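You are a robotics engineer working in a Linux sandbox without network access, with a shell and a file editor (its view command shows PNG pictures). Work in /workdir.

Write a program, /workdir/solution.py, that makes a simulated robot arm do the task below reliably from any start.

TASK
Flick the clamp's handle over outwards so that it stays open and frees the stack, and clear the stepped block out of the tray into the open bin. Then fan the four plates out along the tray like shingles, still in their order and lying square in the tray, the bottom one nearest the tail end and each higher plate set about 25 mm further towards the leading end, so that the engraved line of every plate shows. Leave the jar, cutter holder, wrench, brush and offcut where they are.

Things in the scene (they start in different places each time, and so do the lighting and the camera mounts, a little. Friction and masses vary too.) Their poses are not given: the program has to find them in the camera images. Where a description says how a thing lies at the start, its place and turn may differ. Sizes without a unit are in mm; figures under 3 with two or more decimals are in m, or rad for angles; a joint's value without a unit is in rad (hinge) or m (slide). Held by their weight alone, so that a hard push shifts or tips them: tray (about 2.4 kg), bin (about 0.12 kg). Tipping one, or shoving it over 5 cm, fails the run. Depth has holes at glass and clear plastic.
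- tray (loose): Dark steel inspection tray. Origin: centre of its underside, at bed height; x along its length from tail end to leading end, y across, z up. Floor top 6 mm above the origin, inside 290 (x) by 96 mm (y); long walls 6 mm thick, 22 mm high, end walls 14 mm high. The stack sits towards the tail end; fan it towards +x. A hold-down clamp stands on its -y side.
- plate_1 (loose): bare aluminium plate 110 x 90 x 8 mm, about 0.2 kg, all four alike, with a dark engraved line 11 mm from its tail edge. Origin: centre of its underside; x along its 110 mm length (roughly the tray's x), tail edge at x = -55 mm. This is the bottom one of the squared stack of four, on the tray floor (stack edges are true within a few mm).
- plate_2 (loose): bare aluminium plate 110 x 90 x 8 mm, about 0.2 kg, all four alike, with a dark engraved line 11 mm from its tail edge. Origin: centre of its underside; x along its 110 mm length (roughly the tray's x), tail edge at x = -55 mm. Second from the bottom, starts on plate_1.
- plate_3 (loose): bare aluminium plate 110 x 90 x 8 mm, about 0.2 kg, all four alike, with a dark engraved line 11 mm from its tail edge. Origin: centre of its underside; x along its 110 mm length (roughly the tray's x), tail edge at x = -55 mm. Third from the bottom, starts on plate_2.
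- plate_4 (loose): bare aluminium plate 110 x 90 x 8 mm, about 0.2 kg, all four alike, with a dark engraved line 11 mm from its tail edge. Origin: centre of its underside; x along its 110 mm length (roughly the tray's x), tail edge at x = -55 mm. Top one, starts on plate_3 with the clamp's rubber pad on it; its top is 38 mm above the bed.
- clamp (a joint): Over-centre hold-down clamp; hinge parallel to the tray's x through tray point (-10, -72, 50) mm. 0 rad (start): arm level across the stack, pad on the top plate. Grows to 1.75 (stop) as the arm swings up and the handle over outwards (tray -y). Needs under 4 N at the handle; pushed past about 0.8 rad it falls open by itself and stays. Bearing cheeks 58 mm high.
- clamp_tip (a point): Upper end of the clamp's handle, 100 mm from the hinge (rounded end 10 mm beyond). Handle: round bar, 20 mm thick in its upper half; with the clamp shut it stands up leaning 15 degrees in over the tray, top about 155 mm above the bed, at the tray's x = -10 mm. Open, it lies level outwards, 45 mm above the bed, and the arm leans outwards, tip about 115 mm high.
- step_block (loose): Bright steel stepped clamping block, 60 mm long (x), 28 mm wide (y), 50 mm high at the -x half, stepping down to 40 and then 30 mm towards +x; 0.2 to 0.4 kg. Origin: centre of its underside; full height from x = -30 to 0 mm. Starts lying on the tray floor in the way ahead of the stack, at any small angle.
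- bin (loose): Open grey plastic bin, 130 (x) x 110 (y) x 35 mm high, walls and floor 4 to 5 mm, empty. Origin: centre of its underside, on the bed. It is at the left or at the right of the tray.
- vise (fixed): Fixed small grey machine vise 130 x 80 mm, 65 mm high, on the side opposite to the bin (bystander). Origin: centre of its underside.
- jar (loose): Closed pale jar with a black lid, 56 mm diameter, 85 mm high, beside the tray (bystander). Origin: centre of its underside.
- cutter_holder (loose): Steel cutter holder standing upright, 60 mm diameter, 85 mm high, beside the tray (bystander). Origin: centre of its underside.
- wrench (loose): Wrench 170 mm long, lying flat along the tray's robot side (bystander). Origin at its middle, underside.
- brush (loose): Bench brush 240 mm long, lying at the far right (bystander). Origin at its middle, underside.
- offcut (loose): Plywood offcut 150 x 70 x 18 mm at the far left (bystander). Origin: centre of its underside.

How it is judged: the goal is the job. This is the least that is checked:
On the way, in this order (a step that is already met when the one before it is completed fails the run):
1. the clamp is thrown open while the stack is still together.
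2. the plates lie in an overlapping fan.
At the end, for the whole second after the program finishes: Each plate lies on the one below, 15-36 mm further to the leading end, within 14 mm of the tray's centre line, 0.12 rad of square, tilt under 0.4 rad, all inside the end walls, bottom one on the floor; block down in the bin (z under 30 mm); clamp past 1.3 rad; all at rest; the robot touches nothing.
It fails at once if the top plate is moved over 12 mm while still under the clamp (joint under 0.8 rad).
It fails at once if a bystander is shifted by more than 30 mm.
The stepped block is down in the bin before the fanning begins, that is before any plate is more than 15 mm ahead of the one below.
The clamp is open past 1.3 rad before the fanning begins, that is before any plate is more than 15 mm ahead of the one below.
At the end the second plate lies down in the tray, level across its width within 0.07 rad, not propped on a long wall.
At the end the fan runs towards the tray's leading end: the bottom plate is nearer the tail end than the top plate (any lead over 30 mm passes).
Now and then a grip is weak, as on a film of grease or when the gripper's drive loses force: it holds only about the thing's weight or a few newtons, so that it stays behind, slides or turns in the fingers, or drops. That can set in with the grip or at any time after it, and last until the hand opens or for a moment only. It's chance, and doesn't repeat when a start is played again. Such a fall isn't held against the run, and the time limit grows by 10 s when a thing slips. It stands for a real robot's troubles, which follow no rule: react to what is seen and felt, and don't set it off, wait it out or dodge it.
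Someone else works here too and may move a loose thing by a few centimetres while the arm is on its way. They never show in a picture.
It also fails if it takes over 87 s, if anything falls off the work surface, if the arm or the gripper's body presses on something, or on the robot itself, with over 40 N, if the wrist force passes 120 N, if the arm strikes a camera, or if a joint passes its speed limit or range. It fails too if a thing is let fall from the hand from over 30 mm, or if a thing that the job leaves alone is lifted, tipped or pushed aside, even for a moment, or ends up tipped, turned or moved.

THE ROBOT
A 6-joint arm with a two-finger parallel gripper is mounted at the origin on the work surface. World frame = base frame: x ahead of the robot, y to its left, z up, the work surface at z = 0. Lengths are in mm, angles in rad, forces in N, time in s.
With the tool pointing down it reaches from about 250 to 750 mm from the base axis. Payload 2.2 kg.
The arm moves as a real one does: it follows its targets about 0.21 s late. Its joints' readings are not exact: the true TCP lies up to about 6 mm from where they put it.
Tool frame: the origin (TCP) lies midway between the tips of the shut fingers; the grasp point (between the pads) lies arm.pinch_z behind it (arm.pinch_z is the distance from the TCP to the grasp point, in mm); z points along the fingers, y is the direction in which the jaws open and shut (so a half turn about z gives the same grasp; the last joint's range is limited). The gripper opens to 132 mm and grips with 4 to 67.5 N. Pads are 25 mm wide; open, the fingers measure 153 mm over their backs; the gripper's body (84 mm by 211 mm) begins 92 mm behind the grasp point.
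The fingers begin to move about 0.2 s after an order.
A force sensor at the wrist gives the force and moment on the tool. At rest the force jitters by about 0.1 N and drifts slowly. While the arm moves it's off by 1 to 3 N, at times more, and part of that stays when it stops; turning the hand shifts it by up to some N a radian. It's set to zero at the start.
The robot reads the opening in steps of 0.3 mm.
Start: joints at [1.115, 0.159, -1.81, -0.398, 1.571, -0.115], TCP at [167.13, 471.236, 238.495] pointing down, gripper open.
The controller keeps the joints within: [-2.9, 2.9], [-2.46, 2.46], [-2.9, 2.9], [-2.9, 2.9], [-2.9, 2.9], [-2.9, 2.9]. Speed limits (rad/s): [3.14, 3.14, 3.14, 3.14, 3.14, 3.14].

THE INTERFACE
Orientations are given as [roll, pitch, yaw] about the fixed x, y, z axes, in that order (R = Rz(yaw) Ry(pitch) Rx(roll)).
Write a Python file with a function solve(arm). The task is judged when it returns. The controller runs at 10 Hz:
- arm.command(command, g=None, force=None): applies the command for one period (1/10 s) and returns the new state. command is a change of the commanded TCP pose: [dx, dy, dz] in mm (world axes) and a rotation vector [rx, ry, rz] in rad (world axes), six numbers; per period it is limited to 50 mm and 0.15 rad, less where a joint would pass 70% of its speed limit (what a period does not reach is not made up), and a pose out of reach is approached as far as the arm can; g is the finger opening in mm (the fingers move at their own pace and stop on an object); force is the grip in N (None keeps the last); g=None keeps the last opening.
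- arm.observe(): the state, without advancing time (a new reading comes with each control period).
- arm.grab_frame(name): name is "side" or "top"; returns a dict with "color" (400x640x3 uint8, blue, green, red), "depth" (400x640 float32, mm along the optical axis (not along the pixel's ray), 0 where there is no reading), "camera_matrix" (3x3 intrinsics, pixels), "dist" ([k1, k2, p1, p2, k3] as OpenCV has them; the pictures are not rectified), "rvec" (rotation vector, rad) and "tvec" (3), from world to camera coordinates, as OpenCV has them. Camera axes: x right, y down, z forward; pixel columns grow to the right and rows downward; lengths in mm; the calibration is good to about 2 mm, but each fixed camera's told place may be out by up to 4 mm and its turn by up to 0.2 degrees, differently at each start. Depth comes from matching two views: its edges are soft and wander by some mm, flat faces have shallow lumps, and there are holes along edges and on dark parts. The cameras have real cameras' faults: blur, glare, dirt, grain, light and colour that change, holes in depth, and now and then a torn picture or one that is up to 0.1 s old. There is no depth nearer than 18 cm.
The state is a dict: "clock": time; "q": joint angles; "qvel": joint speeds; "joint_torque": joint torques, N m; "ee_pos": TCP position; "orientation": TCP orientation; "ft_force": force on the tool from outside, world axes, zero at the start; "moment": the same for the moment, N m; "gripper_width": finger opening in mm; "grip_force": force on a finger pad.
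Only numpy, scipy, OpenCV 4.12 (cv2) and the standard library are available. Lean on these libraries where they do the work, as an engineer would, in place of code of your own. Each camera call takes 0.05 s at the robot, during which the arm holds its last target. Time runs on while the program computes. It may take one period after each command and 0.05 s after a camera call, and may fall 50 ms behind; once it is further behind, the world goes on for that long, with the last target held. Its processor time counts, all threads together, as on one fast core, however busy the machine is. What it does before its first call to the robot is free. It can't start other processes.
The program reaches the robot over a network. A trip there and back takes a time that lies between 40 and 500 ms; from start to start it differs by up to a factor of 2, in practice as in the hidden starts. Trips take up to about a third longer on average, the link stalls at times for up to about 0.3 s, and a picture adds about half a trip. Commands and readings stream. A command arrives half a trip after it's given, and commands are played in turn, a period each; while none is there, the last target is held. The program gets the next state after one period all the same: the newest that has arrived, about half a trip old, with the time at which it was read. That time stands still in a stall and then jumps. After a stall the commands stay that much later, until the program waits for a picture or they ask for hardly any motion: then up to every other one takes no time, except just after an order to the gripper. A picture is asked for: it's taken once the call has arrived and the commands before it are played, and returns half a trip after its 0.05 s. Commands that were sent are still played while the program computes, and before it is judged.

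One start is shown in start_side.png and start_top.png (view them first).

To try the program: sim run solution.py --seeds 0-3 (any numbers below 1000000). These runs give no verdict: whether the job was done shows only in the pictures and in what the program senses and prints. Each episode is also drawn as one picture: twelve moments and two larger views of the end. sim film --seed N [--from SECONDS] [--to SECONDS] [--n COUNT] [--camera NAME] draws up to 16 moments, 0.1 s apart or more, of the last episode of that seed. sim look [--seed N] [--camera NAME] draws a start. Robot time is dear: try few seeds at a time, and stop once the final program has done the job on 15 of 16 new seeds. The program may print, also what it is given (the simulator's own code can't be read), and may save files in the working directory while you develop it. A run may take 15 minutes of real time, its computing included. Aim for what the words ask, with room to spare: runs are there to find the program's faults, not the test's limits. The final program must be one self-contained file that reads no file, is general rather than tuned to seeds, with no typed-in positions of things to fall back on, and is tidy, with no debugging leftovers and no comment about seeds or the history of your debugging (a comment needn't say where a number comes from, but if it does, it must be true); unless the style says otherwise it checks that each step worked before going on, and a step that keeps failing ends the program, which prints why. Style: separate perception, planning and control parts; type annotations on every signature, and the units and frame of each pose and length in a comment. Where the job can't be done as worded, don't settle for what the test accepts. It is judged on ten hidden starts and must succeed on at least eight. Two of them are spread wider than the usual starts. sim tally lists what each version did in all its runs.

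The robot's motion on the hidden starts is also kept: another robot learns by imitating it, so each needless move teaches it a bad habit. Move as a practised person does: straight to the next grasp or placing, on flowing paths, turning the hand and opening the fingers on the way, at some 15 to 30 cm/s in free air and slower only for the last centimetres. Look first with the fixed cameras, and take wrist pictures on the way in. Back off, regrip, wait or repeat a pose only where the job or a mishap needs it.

View /workdir/start_side.png

View /workdir/start_top.png

```bash
cd /workdir; ls -la; sim --help; sim run --help; sim look --help; sim film --help; nproc; python3 -V
```

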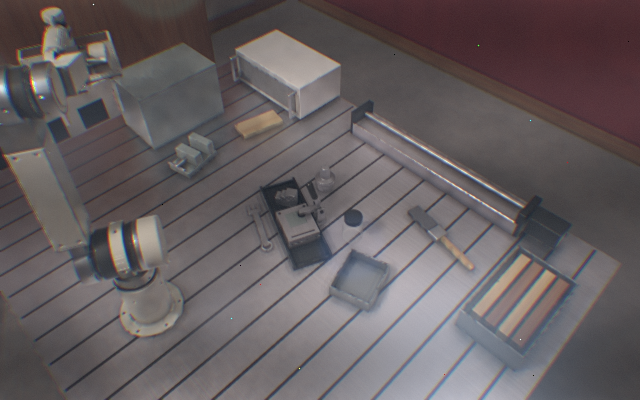

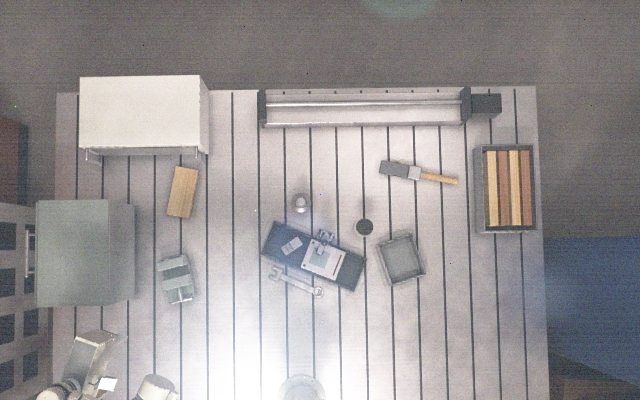

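```text
total 808
drwxr-xr-x  3 agent agent   4096 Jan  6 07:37 .
drwxr-xr-x 23 root  root    4096 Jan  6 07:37 ..
drwxr-xr-x  2 agent agent   4096 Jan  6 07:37 pics
-rw-r--r--  1 agent agent 367725 Jan  1  1970 start_side.png
-rw-r--r--  1 agent agent 446379 Jan  1  1970 start_top.png
usage: sim [-h] {run,look,film,tally} ...

positional arguments:
  {run,look,film,tally}

options:
  -h, --help            show this help message and exit
usage: sim run [-h] [--seeds SEEDS] [--film] program

positional arguments:
  program

options:
  -h, --help     show this help message and exit
  --seeds SEEDS
  --film
usage: sim look [-h] [--seed SEED] [--camera CAMERA]

options:
  -h, --help       show this help message and exit
  --seed SEED
  --camera CAMERA
usage: sim film [-h] [--seed SEED] [--from START] [--to STOP] [--n N]
                [--camera CAMERA]

options:
  -h, --help       show this help message and exit
  --seed SEED
  --from START
  --to STOP
  --n N
  --camera CAMERA
4
Python 3.13.15
```

```bash
cd /workdir; mkdir -p data dev; cat > dev/cap.py <<'E'
import numpy as np, pickle, time, os, glob
def solve(arm):
    print([a for a in dir(arm) if not a.startswith('_')], arm.pinch_z)
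    s=arm.observe(); print(s)
    fr=[]
    for i in range(3):
        for n in ('top','side'):
            f=arm.grab_frame(n); f['name']=n; fr.append(f); print(arm.observe()['clock'],end=' ')
    k=len(glob.glob('/workdir/data/cap_*.pkl'))
    pickle.dump(fr,open('/workdir/data/cap_%d_%d.pkl'%(time.time()*1000,os.getpid()),'wb'))
    for f in fr[:2]: print({k:v for k,v in f.items() if k not in('color','depth')})
E
time sim run dev/cap.py --seeds 0; ls data pics; python3 -c "import matplotlib" 
```

```text
seed 0: ran (2.8 s)
  peaks (forces smoothed over 0.04 s; joint_speed as a share of its limit): {'wrist_N': 0.03, 'joint_speed': 0.0}
  printed:
    ['IKError', 'command', 'grab_frame', 'observe', 'pinch_z'] 11.5
    {'clock': 0.0, 'q': array([ 1.11539862,  0.1594564 , -1.81064357, -0.39713276,  1.57080474,
           -0.11460378]), 'qvel': array([ 0.00180589, -0.00115196, -0.00351526, -0.00240061, -0.00324825,
           -0.0001965 ]), 'joint_torque': array([ 2.07787533e-03, -2.28086525e+01,  1.17773550e+01, -2.98655363e+00,
           -9.53277361e-03,  2.24621009e-03]), 'ee_pos': array([166.91175226, 470.79160554, 237.60077123]), 'orientation': array([-3.14133605e+00,  2.15567624e-03,  1.23000268e+00]), 'ft_force': array([0., 0., 0.]), 'moment': array([-3.16337642e-05, -4.45097168e-04,  2.69243906e-04]), 'grip_force': 0.0, 'gripper_width': 132.44400000000002}
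    0.175 0.4083 0.6833 0.9417 1.2083 1.4333 {'camera_matrix': array([[471.7,   0. , 305.7],
           [  0. , 471.7, 223.4],
           [  0. ,   0. ,   1. ]]), 'dist': array([-0.0166,  0.    ,  0.    ,  0.    ,  0.    ]), 'rvec': array([ 2.17473481, -2.18751376,  0.09027989]), 'tvec': array([ -36.71526663,  542.65538999, 1375.87136339]), 'name': 'top'}
    {'camera_matrix': array([[489.59,   0.  , 316.41],
           [  0.  , 489.59, 177.19],
           [  0.  ,   0.  ,   1.  ]]), 'dist': array([0., 0., 0., 0., 0.]), 'rvec': array([ 2.22973034, -0.86288383,  0.36443068]), 'tvec': array([-423.95279518,  311.11241076, 1196.32716821]), 'name': 'side'}
1 run
data:
cap_1799221064543_861.pkl

pics:

real	0m4.397s
user	0m0.018s
sys	0m0.009s
Traceback (most recent call last):
  File "<string>", line 1, in <module>
    import matplotlib
ModuleNotFoundError: No module named 'matplotlib'
```

```bash
cd /workdir; rm data/*; cat > dev/cap.py <<'E'
import numpy as np, pickle, time, os, glob
def solve(arm):
    fr=[]
    for i in range(2):
        for n in ('top','side'):
            f=arm.grab_frame(n); f['name']=n; fr.append(f)
    pickle.dump(fr,open('/workdir/data/new.pkl','wb'))
E
for s in $(seq 0 15); do sim run dev/cap.py --seeds $s | head -1; mv data/new.pkl data/cap_$s.pkl; done; ls pics; sim look --seed 0; sim look --seed 0 --camera x; ls pics
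```

```text
seed 0: ran (2.32 s)
seed 1: ran (2.53 s)
seed 2: ran (2.42 s)
seed 3: ran (2.21 s)
seed 4: ran (2.42 s)
seed 5: ran (3.01 s)
seed 6: ran (2.38 s)
seed 7: ran (2.48 s)
seed 8: ran (2.34 s)
seed 9: ran (2.36 s)
seed 10: ran (2.63 s)
seed 11: ran (2.31 s)
seed 12: ran (2.36 s)
seed 13: ran (2.78 s)
seed 14: ran (2.63 s)
seed 15: ran (2.63 s)
picture: /workdir/pics/look_1.png
look_1.png
refused: cameras: side, top
```

```bash
cd /workdir; cat > dev/util.py <<'E'
import numpy as np, cv2, pickle
def load(s): return pickle.load(open(f'/workdir/data/cap_{s}.pkl','rb'))
def proj(f,P):
    return cv2.projectPoints(np.asarray(P,float).reshape(-1,3),f['rvec'],f['tvec'],f['camera_matrix'],f['dist'])[0].reshape(-1,2)
def cloud(f):
    u,v=np.meshgrid(np.arange(640),np.arange(400))
    n=cv2.undistortPoints(np.stack([u,v],-1).reshape(-1,1,2).astype(float),f['camera_matrix'],f['dist']).reshape(400,640,2)
    d=f['depth']; pc=np.dstack([n*d[...,None],d]); R=cv2.Rodrigues(f['rvec'])[0]
    P=(pc-f['tvec'].ravel())@R; P[d==0]=np.nan
    return P
def crop(f,c,w=100,h=70,k=5):
    u,v=proj(f,c)[0].astype(int); P=cloud(f)
    a=f['color'][v-h:v+h,u-w:u+w]; z=P[v-h:v+h,u-w:u+w,2]
    zc=cv2.applyColorMap(np.clip((np.nan_to_num(z)+10)*255/110,0,255).astype(np.uint8),cv2.COLORMAP_TURBO); zc[np.isnan(z)]=0
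    return np.hstack([cv2.resize(a,None,fx=k,fy=k,interpolation=cv2.INTER_CUBIC),cv2.resize(zc,None,fx=k,fy=k,interpolation=cv2.INTER_NEAREST)])
E
cd dev; python3 -c "
from util import *
fr=load(0)
cv2.imwrite('../pics/a.png',np.vstack([crop(f,[480,0,0],k=5) for f in fr[:2]]))
cv2.imwrite('../pics/b.png',np.vstack([np.hstack([crop(load(4*i+j)[0],[480,0,0],120,80,2)[:,:480] for j in range(4)]) for i in range(4)]))
for f in fr[:2]: print(-cv2.Rodrigues(f['rvec'])[0].T@f['tvec'])
"
```

View /workdir/pics/a.png

View /workdir/pics/b.png

View /workdir/pics/look_1.png

```text
[ 429.69032644  -36.78598682 1415.2236241 ]
[-112.52870581 -739.6295413  1071.45276614]
```

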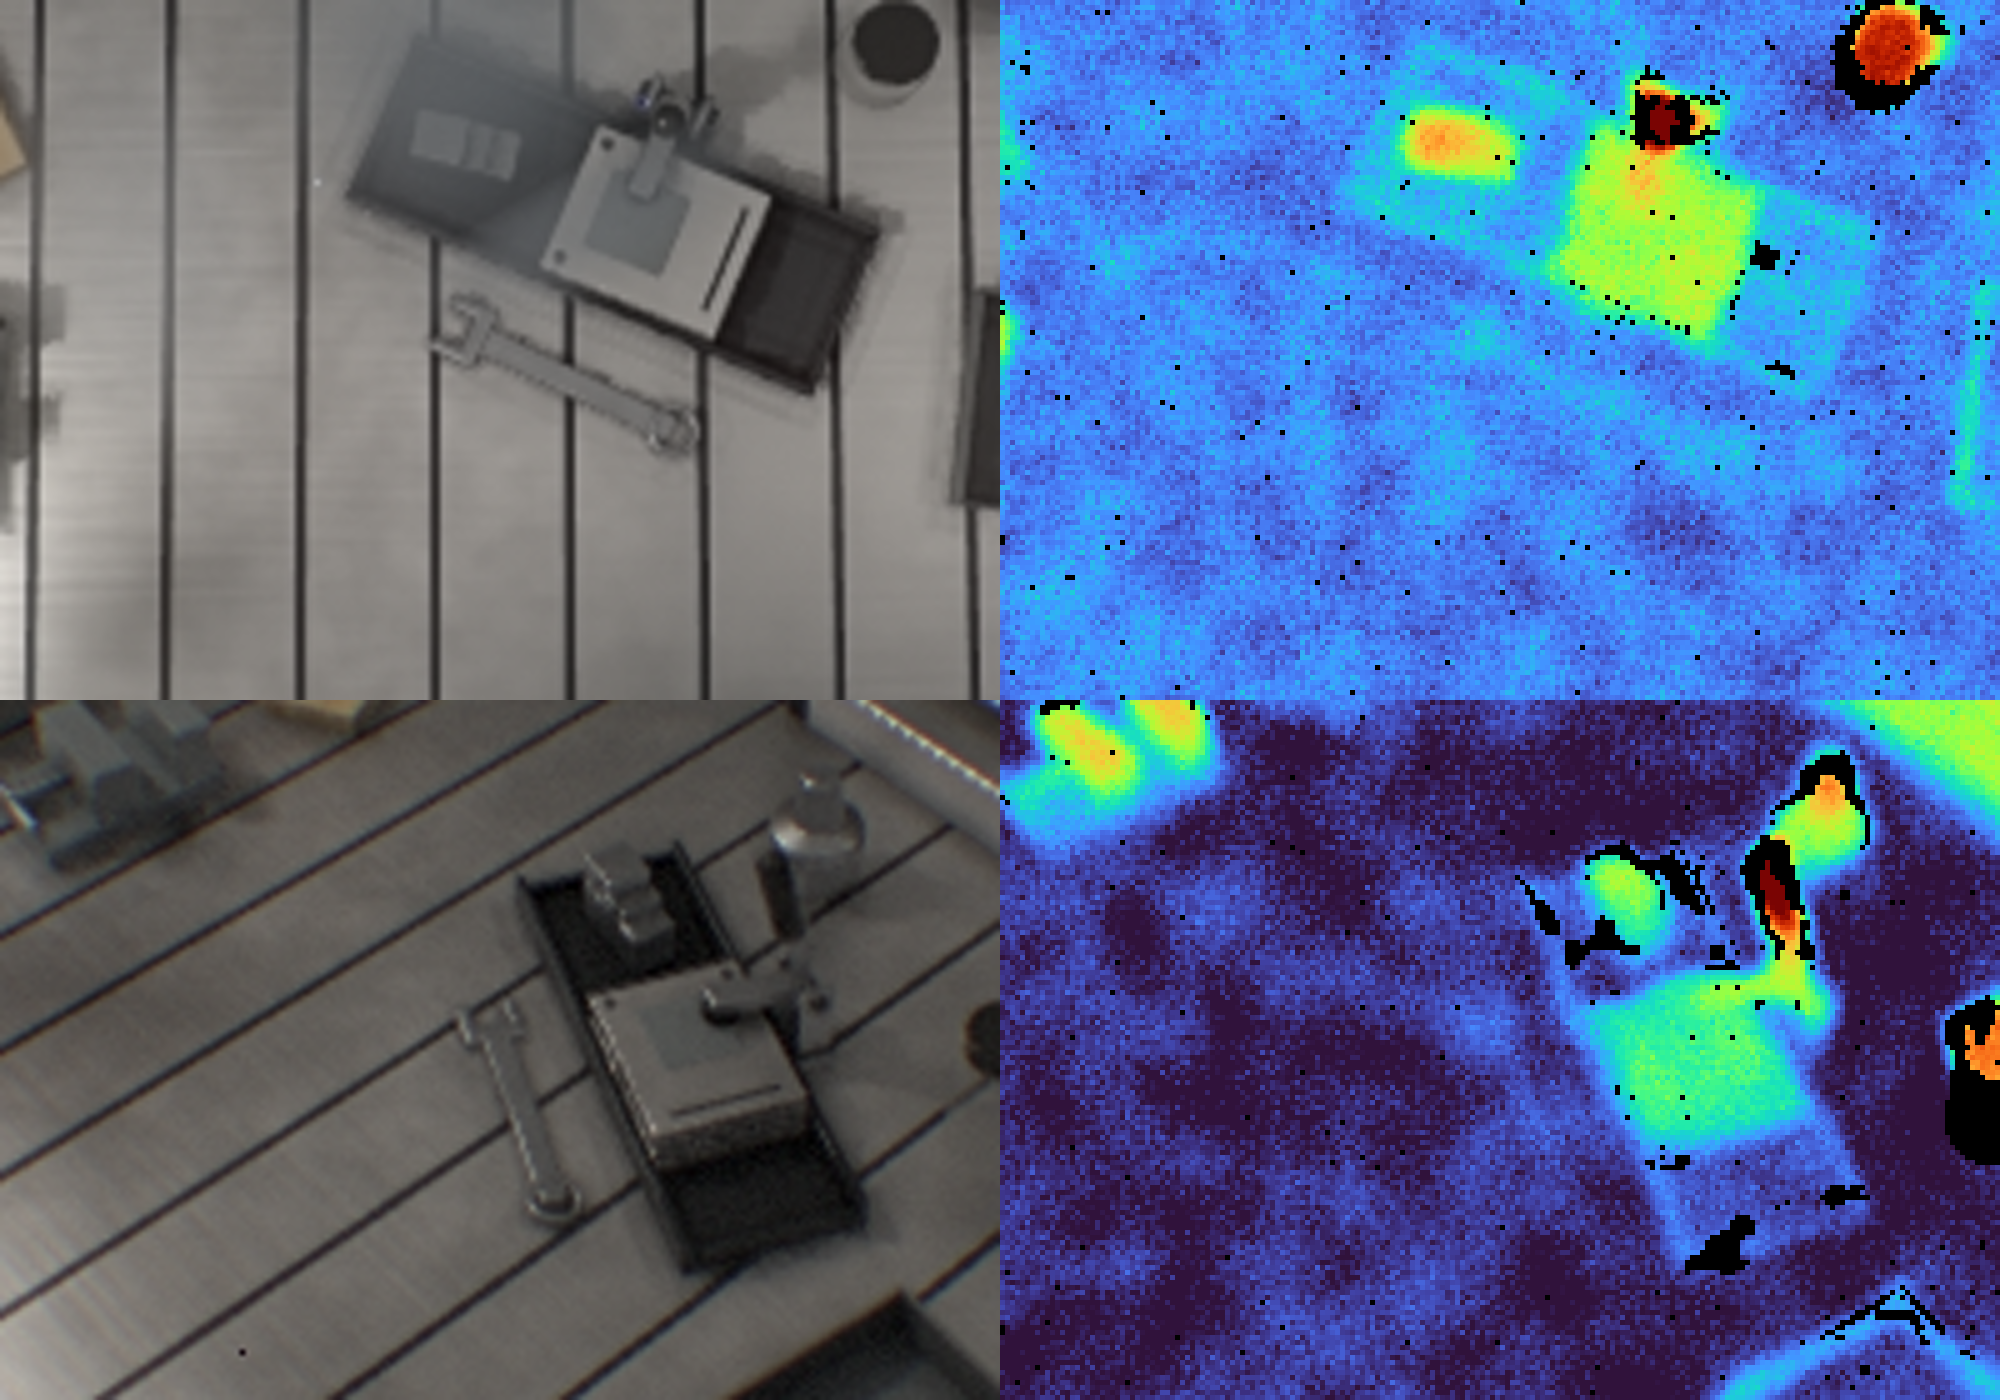

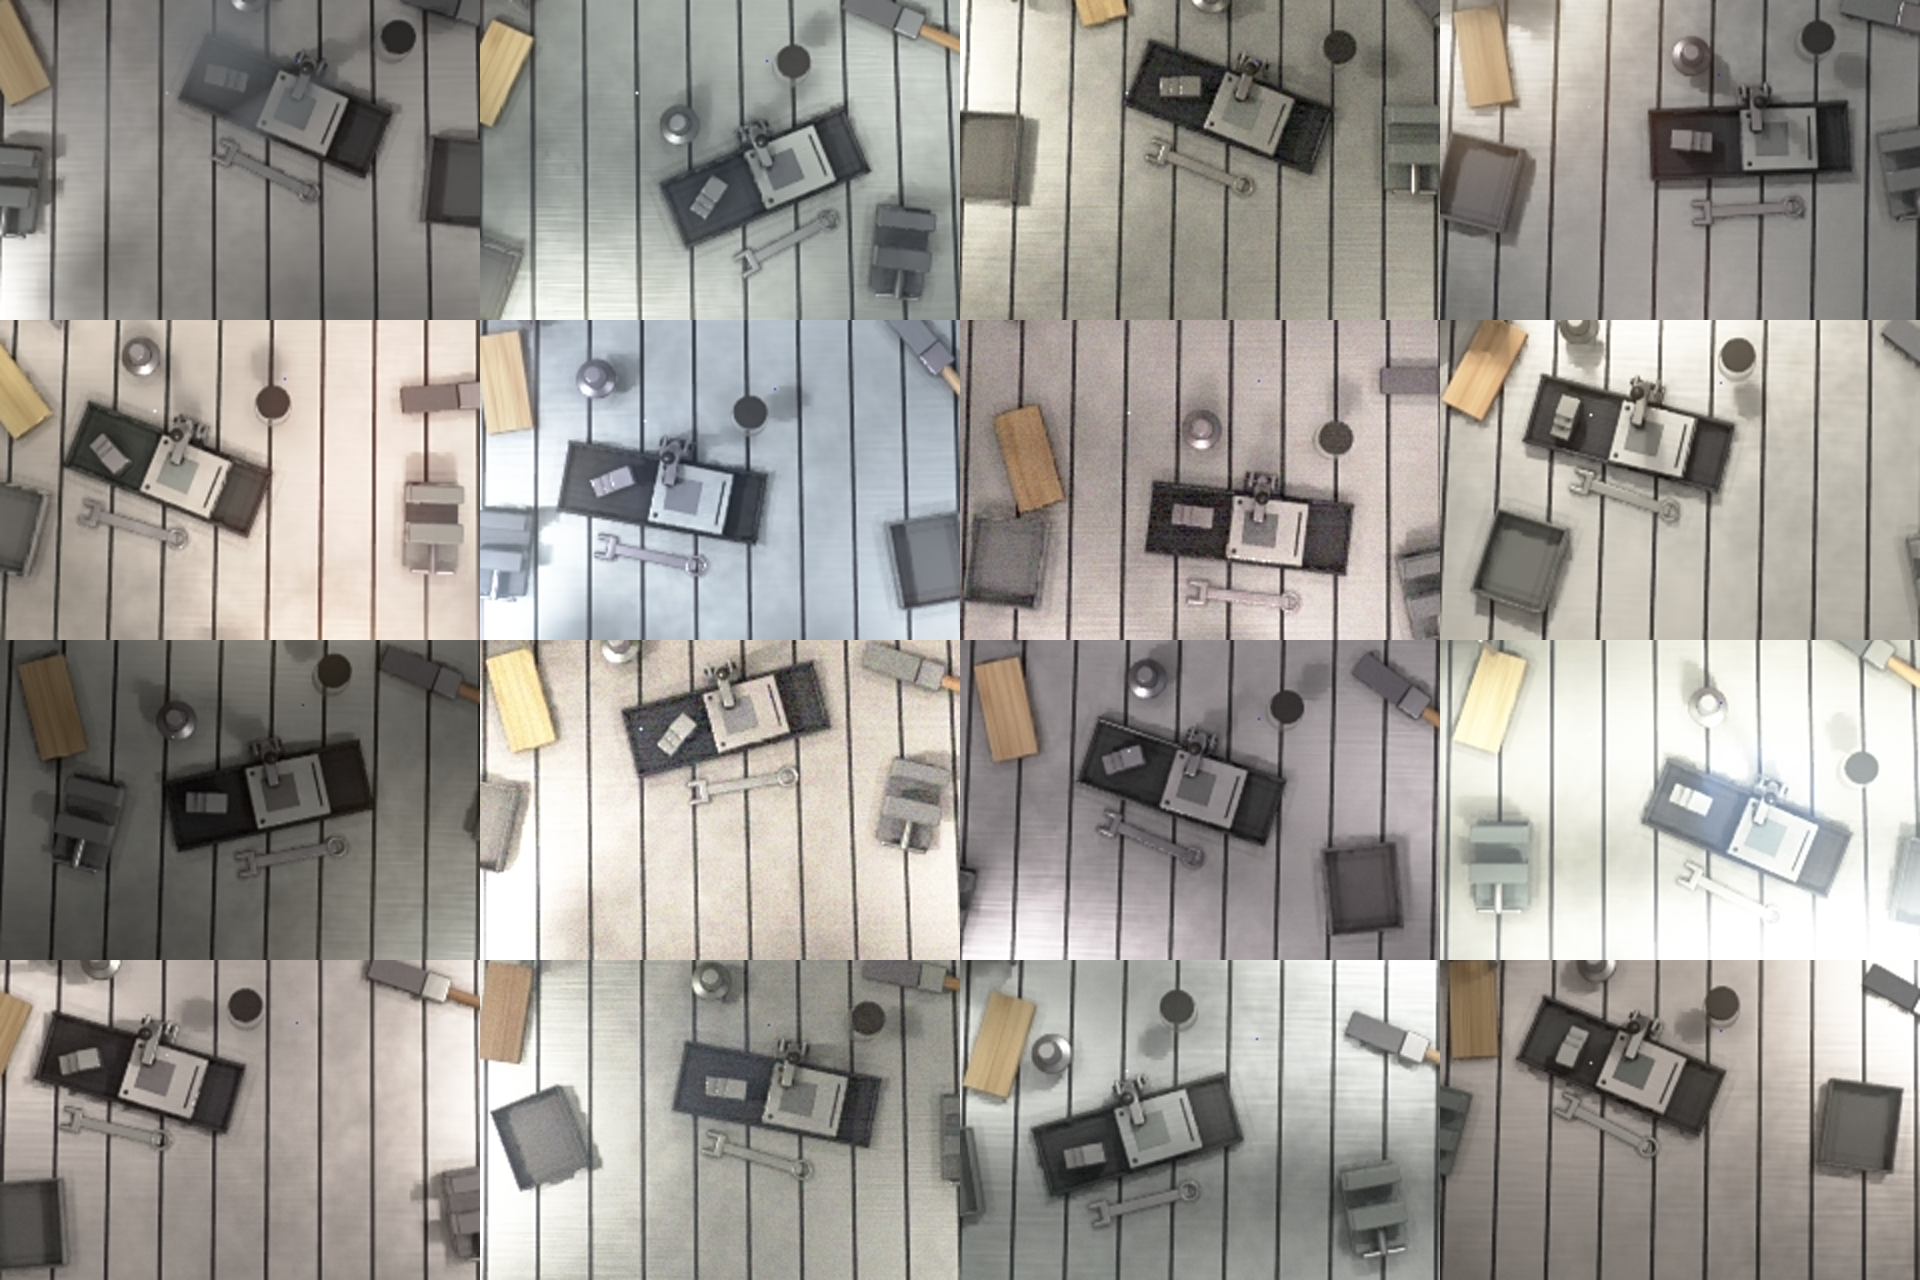

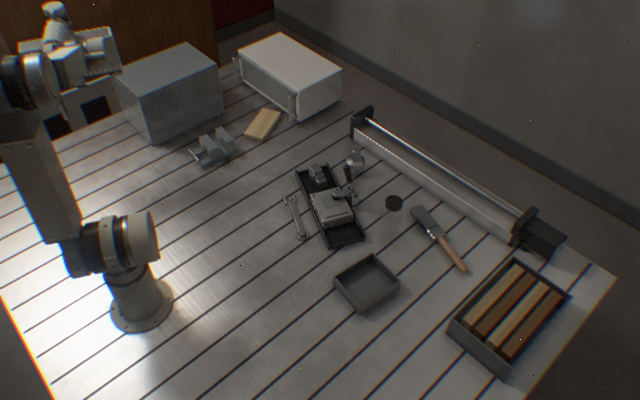

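```bash
cd /workdir/dev; python3 -c "
from util import *
def ortho(f,z,x0=200,x1=800,y0=-550,y1=550,r=3):
    X,Y=np.meshgrid(np.arange(x1,x0,-r),np.arange(y1,y0,-r),indexing='ij')
    uv=proj(f,np.stack([X,Y,X*0+z],-1)).reshape(*X.shape,2).astype(np.float32)
    P=cloud(f)[...,2].astype(np.float32)
    zz=cv2.remap(P,uv,None,cv2.INTER_NEAREST); print(np.nanmedian(zz),end=' ')
    zz-=np.nanmedian(zz)
    zc=cv2.applyColorMap(np.clip((np.nan_to_num(zz)+10)*255/90,0,255).astype(np.uint8),cv2.COLORMAP_TURBO); zc[np.isnan(zz)]=0
    return np.vstack([cv2.remap(f['color'],uv,None,cv2.INTER_LINEAR),zc])
cv2.imwrite('../pics/b.png',np.vstack([np.hstack([ortho(load(4*i+j)[0],20) for j in range(4)]) for i in range(4)]))
cv2.imwrite('../pics/a.png',np.hstack([cv2.resize(load(s)[1]['color'][:200,:200],None,fx=4,fy=4,interpolation=cv2.INTER_CUBIC) for s in (4,7)]))
"
```

View /workdir/pics/a.png

View /workdir/pics/b.png

```text
9.381402 -4.3587403 4.2908473 8.659779 0.007585936 -3.024866 7.639125 8.0484295 6.1549215 3.8485556 2.324138 -3.9338098 -4.9510736 3.5337486 -0.8787917 -0.9666693
```

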